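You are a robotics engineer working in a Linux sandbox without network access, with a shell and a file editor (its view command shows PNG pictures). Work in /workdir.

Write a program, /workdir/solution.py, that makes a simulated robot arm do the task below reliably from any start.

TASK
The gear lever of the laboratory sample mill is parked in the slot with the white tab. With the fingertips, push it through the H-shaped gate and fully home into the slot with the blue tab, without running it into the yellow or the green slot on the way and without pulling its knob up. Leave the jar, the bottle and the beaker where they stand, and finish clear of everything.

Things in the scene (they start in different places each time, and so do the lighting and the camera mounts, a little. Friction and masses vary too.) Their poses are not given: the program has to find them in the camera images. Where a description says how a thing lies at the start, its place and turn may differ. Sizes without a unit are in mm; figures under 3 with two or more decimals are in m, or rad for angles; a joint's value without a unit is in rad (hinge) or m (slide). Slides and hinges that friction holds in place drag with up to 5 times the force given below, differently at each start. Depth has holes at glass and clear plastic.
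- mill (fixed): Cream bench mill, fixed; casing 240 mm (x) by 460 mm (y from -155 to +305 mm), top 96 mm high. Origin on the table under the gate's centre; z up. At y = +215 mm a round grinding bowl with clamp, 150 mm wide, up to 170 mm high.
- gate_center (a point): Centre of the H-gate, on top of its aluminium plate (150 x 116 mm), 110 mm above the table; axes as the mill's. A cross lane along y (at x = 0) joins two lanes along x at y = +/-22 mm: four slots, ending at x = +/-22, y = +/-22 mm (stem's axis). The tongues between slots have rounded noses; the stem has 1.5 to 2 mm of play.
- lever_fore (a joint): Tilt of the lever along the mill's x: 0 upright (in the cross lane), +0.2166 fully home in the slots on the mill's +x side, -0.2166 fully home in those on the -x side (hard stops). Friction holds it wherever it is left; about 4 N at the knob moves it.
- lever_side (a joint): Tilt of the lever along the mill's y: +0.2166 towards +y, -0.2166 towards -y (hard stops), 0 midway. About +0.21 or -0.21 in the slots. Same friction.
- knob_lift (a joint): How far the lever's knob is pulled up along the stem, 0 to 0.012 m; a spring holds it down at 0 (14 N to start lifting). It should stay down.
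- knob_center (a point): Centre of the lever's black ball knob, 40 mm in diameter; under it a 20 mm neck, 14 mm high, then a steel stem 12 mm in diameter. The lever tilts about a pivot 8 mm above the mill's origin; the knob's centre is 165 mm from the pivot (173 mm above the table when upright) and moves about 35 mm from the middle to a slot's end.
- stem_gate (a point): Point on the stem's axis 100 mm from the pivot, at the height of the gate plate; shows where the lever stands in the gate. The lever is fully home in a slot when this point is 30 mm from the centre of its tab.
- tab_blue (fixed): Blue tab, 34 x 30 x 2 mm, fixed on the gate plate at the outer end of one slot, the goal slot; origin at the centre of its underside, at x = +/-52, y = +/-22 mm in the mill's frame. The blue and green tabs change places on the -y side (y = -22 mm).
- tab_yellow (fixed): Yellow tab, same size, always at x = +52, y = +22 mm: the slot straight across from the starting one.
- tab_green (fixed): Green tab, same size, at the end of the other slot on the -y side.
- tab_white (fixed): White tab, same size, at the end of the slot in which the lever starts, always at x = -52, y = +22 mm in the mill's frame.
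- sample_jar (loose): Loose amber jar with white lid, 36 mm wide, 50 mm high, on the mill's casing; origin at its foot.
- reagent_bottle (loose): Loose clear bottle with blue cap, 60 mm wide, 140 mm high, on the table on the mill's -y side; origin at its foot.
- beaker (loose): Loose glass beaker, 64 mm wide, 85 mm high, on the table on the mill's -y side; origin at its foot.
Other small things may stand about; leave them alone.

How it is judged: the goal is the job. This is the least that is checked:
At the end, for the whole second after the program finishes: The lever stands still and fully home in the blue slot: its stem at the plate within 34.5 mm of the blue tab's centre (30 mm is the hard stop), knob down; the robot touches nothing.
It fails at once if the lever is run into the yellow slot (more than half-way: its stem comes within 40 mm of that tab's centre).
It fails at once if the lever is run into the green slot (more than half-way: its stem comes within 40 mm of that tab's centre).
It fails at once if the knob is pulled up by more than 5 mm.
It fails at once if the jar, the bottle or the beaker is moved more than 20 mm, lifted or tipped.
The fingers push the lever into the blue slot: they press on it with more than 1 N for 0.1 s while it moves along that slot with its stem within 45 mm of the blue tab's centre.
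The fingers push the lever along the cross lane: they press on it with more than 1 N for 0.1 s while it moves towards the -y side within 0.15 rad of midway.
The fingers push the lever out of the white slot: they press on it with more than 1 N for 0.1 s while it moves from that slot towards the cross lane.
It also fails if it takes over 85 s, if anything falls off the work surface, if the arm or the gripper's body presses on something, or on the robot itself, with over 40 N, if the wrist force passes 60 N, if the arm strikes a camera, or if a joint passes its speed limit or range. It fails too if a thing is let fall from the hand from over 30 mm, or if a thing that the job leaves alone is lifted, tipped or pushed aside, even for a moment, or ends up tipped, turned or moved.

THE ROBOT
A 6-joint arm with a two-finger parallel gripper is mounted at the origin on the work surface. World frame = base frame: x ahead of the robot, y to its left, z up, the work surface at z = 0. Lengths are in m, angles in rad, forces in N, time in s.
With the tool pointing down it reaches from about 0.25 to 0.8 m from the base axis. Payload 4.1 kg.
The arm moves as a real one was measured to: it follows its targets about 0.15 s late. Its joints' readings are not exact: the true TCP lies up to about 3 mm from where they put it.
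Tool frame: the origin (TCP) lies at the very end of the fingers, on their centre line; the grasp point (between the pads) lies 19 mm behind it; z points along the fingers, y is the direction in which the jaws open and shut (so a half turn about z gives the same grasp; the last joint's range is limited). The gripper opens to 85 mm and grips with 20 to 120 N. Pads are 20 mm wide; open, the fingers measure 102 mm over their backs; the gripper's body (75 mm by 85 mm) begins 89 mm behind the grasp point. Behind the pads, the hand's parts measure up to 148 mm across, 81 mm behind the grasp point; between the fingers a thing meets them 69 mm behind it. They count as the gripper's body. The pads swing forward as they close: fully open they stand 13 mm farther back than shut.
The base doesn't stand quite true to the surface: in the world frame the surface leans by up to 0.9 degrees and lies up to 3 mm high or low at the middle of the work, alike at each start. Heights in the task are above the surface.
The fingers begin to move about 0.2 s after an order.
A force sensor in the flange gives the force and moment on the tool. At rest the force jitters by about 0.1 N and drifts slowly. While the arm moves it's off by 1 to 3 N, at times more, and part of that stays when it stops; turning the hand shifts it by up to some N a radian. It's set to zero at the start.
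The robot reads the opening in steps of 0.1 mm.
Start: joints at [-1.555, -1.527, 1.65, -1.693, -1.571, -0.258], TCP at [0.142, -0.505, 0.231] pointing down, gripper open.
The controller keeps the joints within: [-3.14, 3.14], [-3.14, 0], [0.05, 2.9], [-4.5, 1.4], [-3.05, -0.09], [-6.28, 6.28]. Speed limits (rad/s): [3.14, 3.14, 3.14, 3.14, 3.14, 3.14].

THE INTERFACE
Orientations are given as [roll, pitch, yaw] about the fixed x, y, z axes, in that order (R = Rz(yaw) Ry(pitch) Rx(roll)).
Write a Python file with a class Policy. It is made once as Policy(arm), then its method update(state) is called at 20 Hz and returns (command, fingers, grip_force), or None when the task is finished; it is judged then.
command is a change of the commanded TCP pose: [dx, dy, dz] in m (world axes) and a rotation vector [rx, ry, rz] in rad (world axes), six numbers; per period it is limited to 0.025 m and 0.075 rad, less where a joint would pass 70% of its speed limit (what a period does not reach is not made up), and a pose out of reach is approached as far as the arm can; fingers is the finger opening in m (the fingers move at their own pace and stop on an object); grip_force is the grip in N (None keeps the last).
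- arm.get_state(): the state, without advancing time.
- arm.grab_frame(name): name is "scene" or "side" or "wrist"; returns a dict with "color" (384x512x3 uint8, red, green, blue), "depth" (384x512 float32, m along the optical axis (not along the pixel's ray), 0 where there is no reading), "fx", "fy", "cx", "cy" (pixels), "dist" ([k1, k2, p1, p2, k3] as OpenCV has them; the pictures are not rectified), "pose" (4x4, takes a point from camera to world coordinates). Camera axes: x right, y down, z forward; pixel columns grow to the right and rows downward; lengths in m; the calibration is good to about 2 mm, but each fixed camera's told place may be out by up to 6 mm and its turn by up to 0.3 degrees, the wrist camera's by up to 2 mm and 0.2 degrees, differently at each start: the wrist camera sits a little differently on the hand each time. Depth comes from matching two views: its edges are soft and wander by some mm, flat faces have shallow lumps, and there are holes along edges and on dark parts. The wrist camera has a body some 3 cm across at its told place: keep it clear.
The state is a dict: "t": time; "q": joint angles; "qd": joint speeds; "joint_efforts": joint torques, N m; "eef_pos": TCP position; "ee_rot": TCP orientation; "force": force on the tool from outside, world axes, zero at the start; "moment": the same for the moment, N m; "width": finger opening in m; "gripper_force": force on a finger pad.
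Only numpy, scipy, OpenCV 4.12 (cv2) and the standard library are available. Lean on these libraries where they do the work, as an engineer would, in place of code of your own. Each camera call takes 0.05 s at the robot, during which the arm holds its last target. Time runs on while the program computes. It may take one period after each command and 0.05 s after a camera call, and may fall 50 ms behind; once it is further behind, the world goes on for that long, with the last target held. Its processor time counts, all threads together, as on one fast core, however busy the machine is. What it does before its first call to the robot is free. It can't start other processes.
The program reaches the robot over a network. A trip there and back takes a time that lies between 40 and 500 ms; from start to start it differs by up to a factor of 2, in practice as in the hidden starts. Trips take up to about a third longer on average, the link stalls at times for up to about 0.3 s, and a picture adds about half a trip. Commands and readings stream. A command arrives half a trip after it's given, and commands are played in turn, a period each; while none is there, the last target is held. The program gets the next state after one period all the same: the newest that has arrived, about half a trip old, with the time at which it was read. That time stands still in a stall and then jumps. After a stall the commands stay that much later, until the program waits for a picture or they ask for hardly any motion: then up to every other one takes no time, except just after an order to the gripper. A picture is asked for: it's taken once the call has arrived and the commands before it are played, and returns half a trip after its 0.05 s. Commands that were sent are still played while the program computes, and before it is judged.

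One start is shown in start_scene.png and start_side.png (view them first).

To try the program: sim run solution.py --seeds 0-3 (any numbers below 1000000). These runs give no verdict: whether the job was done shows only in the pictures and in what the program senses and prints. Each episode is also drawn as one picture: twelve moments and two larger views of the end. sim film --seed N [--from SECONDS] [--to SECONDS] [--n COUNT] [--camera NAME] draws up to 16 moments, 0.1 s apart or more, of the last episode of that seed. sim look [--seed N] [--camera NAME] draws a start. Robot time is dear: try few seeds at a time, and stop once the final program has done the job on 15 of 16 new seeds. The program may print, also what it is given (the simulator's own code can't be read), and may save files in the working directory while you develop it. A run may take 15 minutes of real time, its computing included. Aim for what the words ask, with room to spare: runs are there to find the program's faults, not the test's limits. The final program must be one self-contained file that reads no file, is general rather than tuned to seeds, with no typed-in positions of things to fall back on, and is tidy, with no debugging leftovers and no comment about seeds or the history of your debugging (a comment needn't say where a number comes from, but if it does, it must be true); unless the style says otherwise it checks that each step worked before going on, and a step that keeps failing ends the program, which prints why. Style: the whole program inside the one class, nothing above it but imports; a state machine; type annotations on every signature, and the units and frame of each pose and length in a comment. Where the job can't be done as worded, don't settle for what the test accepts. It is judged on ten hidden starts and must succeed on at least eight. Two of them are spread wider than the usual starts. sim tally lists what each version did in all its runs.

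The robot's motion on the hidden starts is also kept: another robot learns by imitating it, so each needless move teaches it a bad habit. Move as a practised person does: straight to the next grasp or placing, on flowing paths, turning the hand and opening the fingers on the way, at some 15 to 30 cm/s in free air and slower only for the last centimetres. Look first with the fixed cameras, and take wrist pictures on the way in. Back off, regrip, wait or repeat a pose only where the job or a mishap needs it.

View /workdir/start_scene.png

View /workdir/start_side.png

```bash
cd /workdir; ls -la; sim --help; sim run --help; sim look --help; sim film --help; nproc; python3 -V
```

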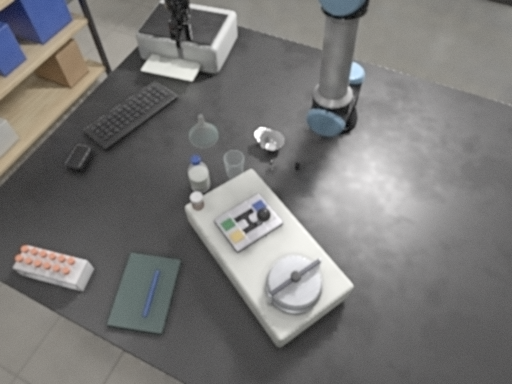

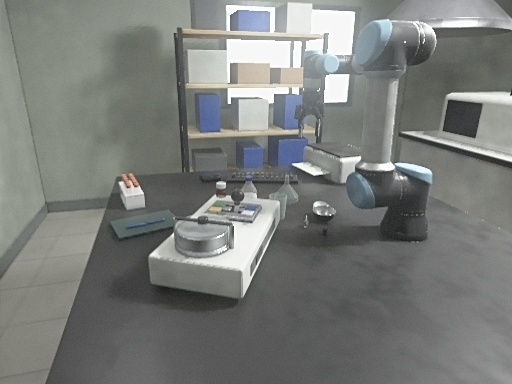

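```text
total 516
drwxr-xr-x  3 agent agent   4096 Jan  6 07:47 .
drwxr-xr-x 23 root  root    4096 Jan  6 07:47 ..
drwxr-xr-x  2 agent agent   4096 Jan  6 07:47 pics
-rw-r--r--  1 agent agent 255889 Jan  1  1970 start_scene.png
-rw-r--r--  1 agent agent 254265 Jan  1  1970 start_side.png
usage: sim [-h] {run,look,film,tally} ...

positional arguments:
  {run,look,film,tally}

options:
  -h, --help            show this help message and exit
usage: sim run [-h] [--seeds SEEDS] [--film] program

positional arguments:
  program

options:
  -h, --help     show this help message and exit
  --seeds SEEDS
  --film
usage: sim look [-h] [--seed SEED] [--camera CAMERA]

options:
  -h, --help       show this help message and exit
  --seed SEED
  --camera CAMERA
usage: sim film [-h] [--seed SEED] [--from START] [--to STOP] [--n N]
                [--camera CAMERA]

options:
  -h, --help       show this help message and exit
  --seed SEED
  --from START
  --to STOP
  --n N
  --camera CAMERA
4
Python 3.13.15
```

```bash
cd /workdir; mkdir -p data; cat > probe.py <<'E'
import numpy as np, pickle, time, os
class Policy:
    def __init__(s, arm):
        s.arm=arm
    def update(s, st):
        d={n:s.arm.grab_frame(n) for n in ("scene","side","wrist")}
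        d['st']=st
        print(st, s.arm.get_state()['t'])
        for n in ("scene","side","wrist"):
            print(n,{k:np.round(v,4) for k,v in d[n].items() if k not in('color','depth')})
        i=len(os.listdir('data'))
        pickle.dump(d,open(f'/workdir/data/p{time.time():.3f}.pkl','wb'))
        return None
E
sim run probe.py --seeds 0-5; ls data pics
```

```text
seed 0: ran (1.82 s)
  peaks (forces smoothed over 0.04 s; joint_speed as a share of its limit): {'wrist_N': 0.02, 'joint_speed': 0.0}
  printed:
    {'t': 0.0, 'q': array([-1.555104, -1.527108,  1.649616, -1.6932  , -1.5708  , -0.25812 ]), 'qd': array([ 7.67338152e-04, -7.52475128e-05,  9.65952806e-05, -1.67578246e-03,
            5.79596074e-05, -5.93764011e-04]), 'joint_efforts': array([ 3.72784053e-01, -2.47485086e+01, -2.29548152e+01, -2.56317487e+00,
            2.37223193e-02,  1.71778593e-02]), 'eef_pos': array([ 0.14194733, -0.50542635,  0.23115494]), 'ee_rot': array([-3.14156957e+00,  1.01808248e-04, -1.29698400e+00]), 'force': array([0., 0., 0.]), 'moment': array([-4.26964389e-05, -6.00752536e-04,  3.63401457e-04]), 'gripper_force': 0.0, 'width': 0.085412} 0.4833
    scene {'fx': np.float64(402.6201), 'fy': np.float64(402.6201), 'cx': np.float64(249.7205), 'cy': np.float64(193.7392), 'dist': array([-0.024,  0.   ,  0.   ,  0.   ,  0.   ]), 'pose': array([[-0.5014,  0.718 , -0.4828,  1.0494],
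           [ 0.865 ,  0.427 , -0.2634,  0.1909],
           [ 0.017 , -0.5497, -0.8352,  1.075 ],
           [ 0.    ,  0.    ,  0.    ,  1.    ]])}
    side {'fx': np.float64(354.7307), 'fy': np.float64(354.7307), 'cx': np.float64(254.4656), 'cy': np.float64(189.882), 'dist': array([0.0133, 0.    , 0.    , 0.    , 0.    ]), 'pose': array([[-0.9669,  0.0485, -0.2504,  0.7989],
           [ 0.2526,  0.3163, -0.9144,  0.9201],
           [ 0.0349, -0.9474, -0.3181,  0.4822],
           [ 0.    ,  0.    ,  0.    ,  1.    ]])}
    wrist {'fx': np.float64(393.5325), 'fy': np.float64(393.5325), 'cx': np.float64(249.5495), 'cy': np.float64(189.0343), 'dist': array([-0.0848,  0.    ,  0.    ,  0.    ,  0.    ]), 'pose': array([[-9.628e-01, -2.622e-01, -6.540e-02,  1.558e-01],
           [-2.702e-01,  9.347e-01,  2.310e-01, -5.765e-01],
           [ 5.000e-04,  2.401e-01, -9.708e-01,  4.195e-01],
           [ 0.000e+00,  0.000e+00,  0.000e+00,  1.000e+00]])}
seed 1: ran (1.82 s)
  peaks (forces smoothed over 0.04 s; joint_speed as a share of its limit): {'wrist_N': 0.02, 'joint_speed': 0.0}
  printed:
    {'t': 0.0, 'q': array([-1.555092, -1.527096,  1.649604, -1.693212, -1.5708  , -0.258096]), 'qd': array([ 6.35724538e-05,  4.20858222e-04,  2.46696372e-04, -1.29457943e-03,
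            2.01631987e-03,  2.94226683e-04]), 'joint_efforts': array([  0.38208286, -24.80473846, -22.93359214,  -2.55680678,
             0.07110695,   0.03995739]), 'eef_pos': array([ 0.14195354, -0.50543344,  0.23115592]), 'ee_rot': array([-3.14157264e+00,  9.02062690e-05, -1.29699600e+00]), 'force': array([0., 0., 0.]), 'moment': array([0.00696306, 0.00464177, 0.00262376]), 'gripper_force': 0.0, 'width': 0.085412} 0.4833
    scene {'fx': np.float64(402.6201), 'fy': np.float64(402.6201), 'cx': np.float64(249.7205), 'cy': np.float64(193.7392), 'dist': array([-0.024,  0.   ,  0.   ,  0.   ,  0.   ]), 'pose': array([[-0.4613,  0.7351, -0.4969,  1.0516],
           [ 0.8871,  0.3915, -0.2443,  0.1696],
           [ 0.0149, -0.5535, -0.8327,  1.0366],
           [ 0.    ,  0.    ,  0.    ,  1.    ]])}
    side {'fx': np.float64(354.7307), 'fy': np.float64(354.7307), 'cx': np.float64(254.4656), 'cy': np.float64(189.882), 'dist': array([0.0133, 0.    , 0.    , 0.    , 0.    ]), 'pose': array([[-0.9627,  0.0942, -0.2535,  0.7987],
           [ 0.2703,  0.3135, -0.9103,  0.9344],
           [-0.0062, -0.9449, -0.3272,  0.4966],
           [ 0.    ,  0.    ,  0.    ,  1.    ]])}
    wrist {'fx': np.float64(393.5325), 'fy': np.float64(393.5325), 'cx': np.float64(249.5495), 'cy': np.float64(189.0343), 'dist': array([-0.0848,  0.    ,  0.    ,  0.    ,  0.    ]), 'pose': array([[-9.628e-01, -2.622e-01, -6.540e-02,  1.558e-01],
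           [-2.702e-01,  9.347e-01,  2.310e-01, -5.765e-01],
           [ 5.000e-04,  2.401e-01, -9.708e-01,  4.195e-01],
           [ 0.000e+00,  0.000e+00,  0.000e+00,  1.000e+00]])}
seed 2: ran (1.73 s)
  peaks (forces smoothed over 0.04 s; joint_speed as a share of its limit): {'wrist_N': 0.02, 'joint_speed': 0.0}
  printed:
    {'t': 0.0, 'q': array([-1.55508 , -1.527096,  1.649604, -1.6932  , -1.570812, -0.258084]), 'qd': array([-6.33387083e-05, -2.14544309e-04,  1.76292274e-03, -8.85033937e-04,
            1.52319597e-03, -1.34208627e-03]), 'joint_efforts': array([  0.3729381 , -24.84253677, -22.95649099,  -2.56402971,
             0.02761323,  -0.03086271]), 'eef_pos': array([ 0.14195584, -0.5054281 ,  0.23115472]), 'ee_rot': array([-3.14158118e+00,  1.04871820e-04, -1.29699600e+00]), 'force': array([0., 0., 0.]), 'moment': array([-0.00010689,  0.00101158,  0.00076283]), 'gripper_force': 0.0, 'width': 0.085412} 0.4
    scene {'fx': np.float64(402.6201), 'fy': np.float64(402.6201), 'cx': np.float64(249.7205), 'cy': np.float64(193.7392), 'dist': array([-0.024,  0.   ,  0.   ,  0.   ,  0.   ]), 'pose': array([[-0.4979,  0.719 , -0.4848,  1.0685],
           [ 0.8672,  0.4115, -0.2804,  0.1971],
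           [-0.0021, -0.5601, -0.8284,  1.0605],
           [ 0.    ,  0.    ,  0.    ,  1.    ]])}
    side {'fx': np.float64(354.7307), 'fy': np.float64(354.7307), 'cx': np.float64(254.4656), 'cy': np.float64(189.882), 'dist': array([0.0133, 0.    , 0.    , 0.    , 0.    ]), 'pose': array([[-0.971 ,  0.0637, -0.2305,  0.7953],
           [ 0.2383,  0.3388, -0.9102,  0.9383],
           [ 0.0201, -0.9387, -0.3442,  0.5184],
           [ 0.    ,  0.    ,  0.    ,  1.    ]])}
    wrist {'fx': np.float64(393.5325), 'fy': np.float64(393.5325), 'cx': np.float64(249.5495), 'cy': np.float64(189.0343), 'dist': array([-0.0848,  0.    ,  0.    ,  0.    ,  0.    ]), 'pose': array([[-9.628e-01, -2.622e-01, -6.540e-02,  1.558e-01],
           [-2.702e-01,  9.347e-01,  2.310e-01, -5.765e-01],
           [ 5.000e-04,  2.401e-01, -9.708e-01,  4.195e-01],
           [ 0.000e+00,  0.000e+00,  0.000e+00,  1.000e+00]])}
seed 3: ran (1.69 s)
  peaks (forces smoothed over 0.04 s; joint_speed as a share of its limit): {'wrist_N': 0.02, 'joint_speed': 0.0}
  printed:
    {'t': 0.0, 'q': array([-1.555092, -1.527096,  1.649592, -1.6932  , -1.570776, -0.258096]), 'qd': array([-0.00023094,  0.00074994,  0.00122712, -0.00068245,  0.00070549,
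           -0.00110309]), 'joint_efforts': array([ 3.37048498e-01, -2.49060417e+01, -2.29661514e+01, -2.51592194e+00,
            4.78481089e-02, -6.12371204e-03]), 'eef_pos': array([ 0.14196095, -0.5054339 ,  0.23116058]), 'ee_rot': array([-3.14154943e+00,  8.40805070e-05, -1.29699600e+00]), 'force': array([0., 0., 0.]), 'moment': array([-0.00548163,  0.00085857,  0.00417879]), 'gripper_force': 0.0, 'width': 0.085412} 0.3667
    scene {'fx': np.float64(402.6201), 'fy': np.float64(402.6201), 'cx': np.float64(249.7205), 'cy': np.float64(193.7392), 'dist': array([-0.024,  0.   ,  0.   ,  0.   ,  0.   ]), 'pose': array([[-0.4893,  0.7242, -0.4859,  1.0677],
           [ 0.8721,  0.409 , -0.2686,  0.1816],
           [ 0.0042, -0.5551, -0.8318,  1.0618],
           [ 0.    ,  0.    ,  0.    ,  1.    ]])}
    side {'fx': np.float64(354.7307), 'fy': np.float64(354.7307), 'cx': np.float64(254.4656), 'cy': np.float64(189.882), 'dist': array([0.0133, 0.    , 0.    , 0.    , 0.    ]), 'pose': array([[-0.9682,  0.0531, -0.2444,  0.7784],
           [ 0.2491,  0.2928, -0.9231,  0.944 ],
           [ 0.0226, -0.9547, -0.2968,  0.4832],
           [ 0.    ,  0.    ,  0.    ,  1.    ]])}
    wrist {'fx': np.float64(393.5325), 'fy': np.float64(393.5325), 'cx': np.float64(249.5495), 'cy': np.float64(189.0343), 'dist': array([-0.0848,  0.    ,  0.    ,  0.    ,  0.    ]), 'pose': array([[-9.628e-01, -2.622e-01, -6.540e-02,  1.558e-01],
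           [-2.702e-01,  9.347e-01,  2.310e-01, -5.765e-01],
           [ 5.000e-04,  2.401e-01, -9.708e-01,  4.195e-01],
           [ 0.000e+00,  0.000e+00,  0.000e+00,  1.000e+00]])}
seed 4: ran (1.69 s)
  peaks (forces smoothed over 0.04 s; joint_speed as a share of its limit): {'wrist_N': 0.02, 'joint_speed': 0.0}
  printed:
    {'t': 0.0, 'q': array([-1.555092, -1.527096,  1.649604, -1.693188, -1.570788, -0.258096]), 'qd': array([ 0.0001472 ,  0.00048245,  0.00082628, -0.00170649,  0.00043682,
           -0.00035168]), 'joint_efforts': array([ 3.65459884e-01, -2.48758075e+01, -2.29663435e+01, -2.54702491e+00,
           -1.07353870e-02, -2.34395991e-02]), 'eef_pos': array([ 0.14195712, -0.50542598,  0.23115352]), 'ee_rot': array([-3.14155491e+00,  1.10348453e-04, -1.29699600e+00]), 'force': array([0., 0., 0.]), 'moment': array([ 0.0009724 , -0.00181871,  0.00851067]), 'gripper_force': 0.0, 'width': 0.085412} 0.3667
    scene {'fx': np.float64(402.6201), 'fy': np.float64(402.6201), 'cx': np.float64(249.7205), 'cy': np.float64(193.7392), 'dist': array([-0.024,  0.   ,  0.   ,  0.   ,  0.   ]), 'pose': array([[-0.4713,  0.7221, -0.5065,  1.0653],
           [ 0.882 ,  0.3894, -0.2656,  0.2067],
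           [ 0.0055, -0.5718, -0.8204,  1.0615],
           [ 0.    ,  0.    ,  0.    ,  1.    ]])}
    side {'fx': np.float64(354.7307), 'fy': np.float64(354.7307), 'cx': np.float64(254.4656), 'cy': np.float64(189.882), 'dist': array([0.0133, 0.    , 0.    , 0.    , 0.    ]), 'pose': array([[-0.9565,  0.0763, -0.2815,  0.8145],
           [ 0.2908,  0.3236, -0.9004,  0.9072],
           [ 0.0224, -0.9431, -0.3317,  0.5109],
           [ 0.    ,  0.    ,  0.    ,  1.    ]])}
    wrist {'fx': np.float64(393.5325), 'fy': np.float64(393.5325), 'cx': np.float64(249.5495), 'cy': np.float64(189.0343), 'dist': array([-0.0848,  0.    ,  0.    ,  0.    ,  0.    ]), 'pose': array([[-9.628e-01, -2.622e-01, -6.540e-02,  1.558e-01],
           [-2.702e-01,  9.347e-01,  2.310e-01, -5.765e-01],
           [ 5.000e-04,  2.401e-01, -9.708e-01,  4.195e-01],
           [ 0.000e+00,  0.000e+00,  0.000e+00,  1.000e+00]])}
seed 5: ran (1.86 s)
  peaks (forces smoothed over 0.04 s; joint_speed as a share of its limit): {'wrist_N': 0.02, 'joint_speed': 0.0}
  printed:
    {'t': 0.0, 'q': array([-1.555092, -1.527108,  1.649604, -1.693212, -1.570788, -0.25812 ]), 'qd': array([ 0.00053497,  0.00131552,  0.00061959, -0.00216056,  0.0012202 ,
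           -0.00060977]), 'joint_efforts': array([ 3.69701389e-01, -2.49543986e+01, -2.30092932e+01, -2.52726089e+00,
           -2.22443085e-02,  1.99891787e-02]), 'eef_pos': array([ 0.14195723, -0.50543257,  0.23116201]), 'ee_rot': array([-3.14156410e+00,  7.55401702e-05, -1.29697200e+00]), 'force': array([0., 0., 0.]), 'moment': array([-0.00819059, -0.00288072, -0.00069877]), 'gripper_force': 0.0, 'width': 0.085412} 0.5167
    scene {'fx': np.float64(402.6201), 'fy': np.float64(402.6201), 'cx': np.float64(249.7205), 'cy': np.float64(193.7392), 'dist': array([-0.024,  0.   ,  0.   ,  0.   ,  0.   ]), 'pose': array([[-0.5179,  0.7077, -0.4806,  1.0555],
           [ 0.8551,  0.4431, -0.2691,  0.1787],
           [ 0.0225, -0.5503, -0.8346,  1.0608],
           [ 0.    ,  0.    ,  0.    ,  1.    ]])}
    side {'fx': np.float64(354.7307), 'fy': np.float64(354.7307), 'cx': np.float64(254.4656), 'cy': np.float64(189.882), 'dist': array([0.0133, 0.    , 0.    , 0.    , 0.    ]), 'pose': array([[-0.9657,  0.0905, -0.2435,  0.7818],
           [ 0.2596,  0.3014, -0.9175,  0.9311],
           [-0.0096, -0.9492, -0.3145,  0.5023],
           [ 0.    ,  0.    ,  0.    ,  1.    ]])}
    wrist {'fx': np.float64(393.5325), 'fy': np.float64(393.5325), 'cx': np.float64(249.5495), 'cy': np.float64(189.0343), 'dist': array([-0.0848,  0.    ,  0.    ,  0.    ,  0.    ]), 'pose': array([[-9.628e-01, -2.622e-01, -6.540e-02,  1.558e-01],
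           [-2.702e-01,  9.347e-01,  2.310e-01, -5.765e-01],
           [ 5.000e-04,  2.401e-01, -9.708e-01,  4.195e-01],
           [ 0.000e+00,  0.000e+00,  0.000e+00,  1.000e+00]])}
6 run
data:
p1799221703.972.pkl
p1799221704.001.pkl
p1799221704.046.pkl
p1799221704.143.pkl
p1799221707.558.pkl
p1799221707.627.pkl

pics:
```

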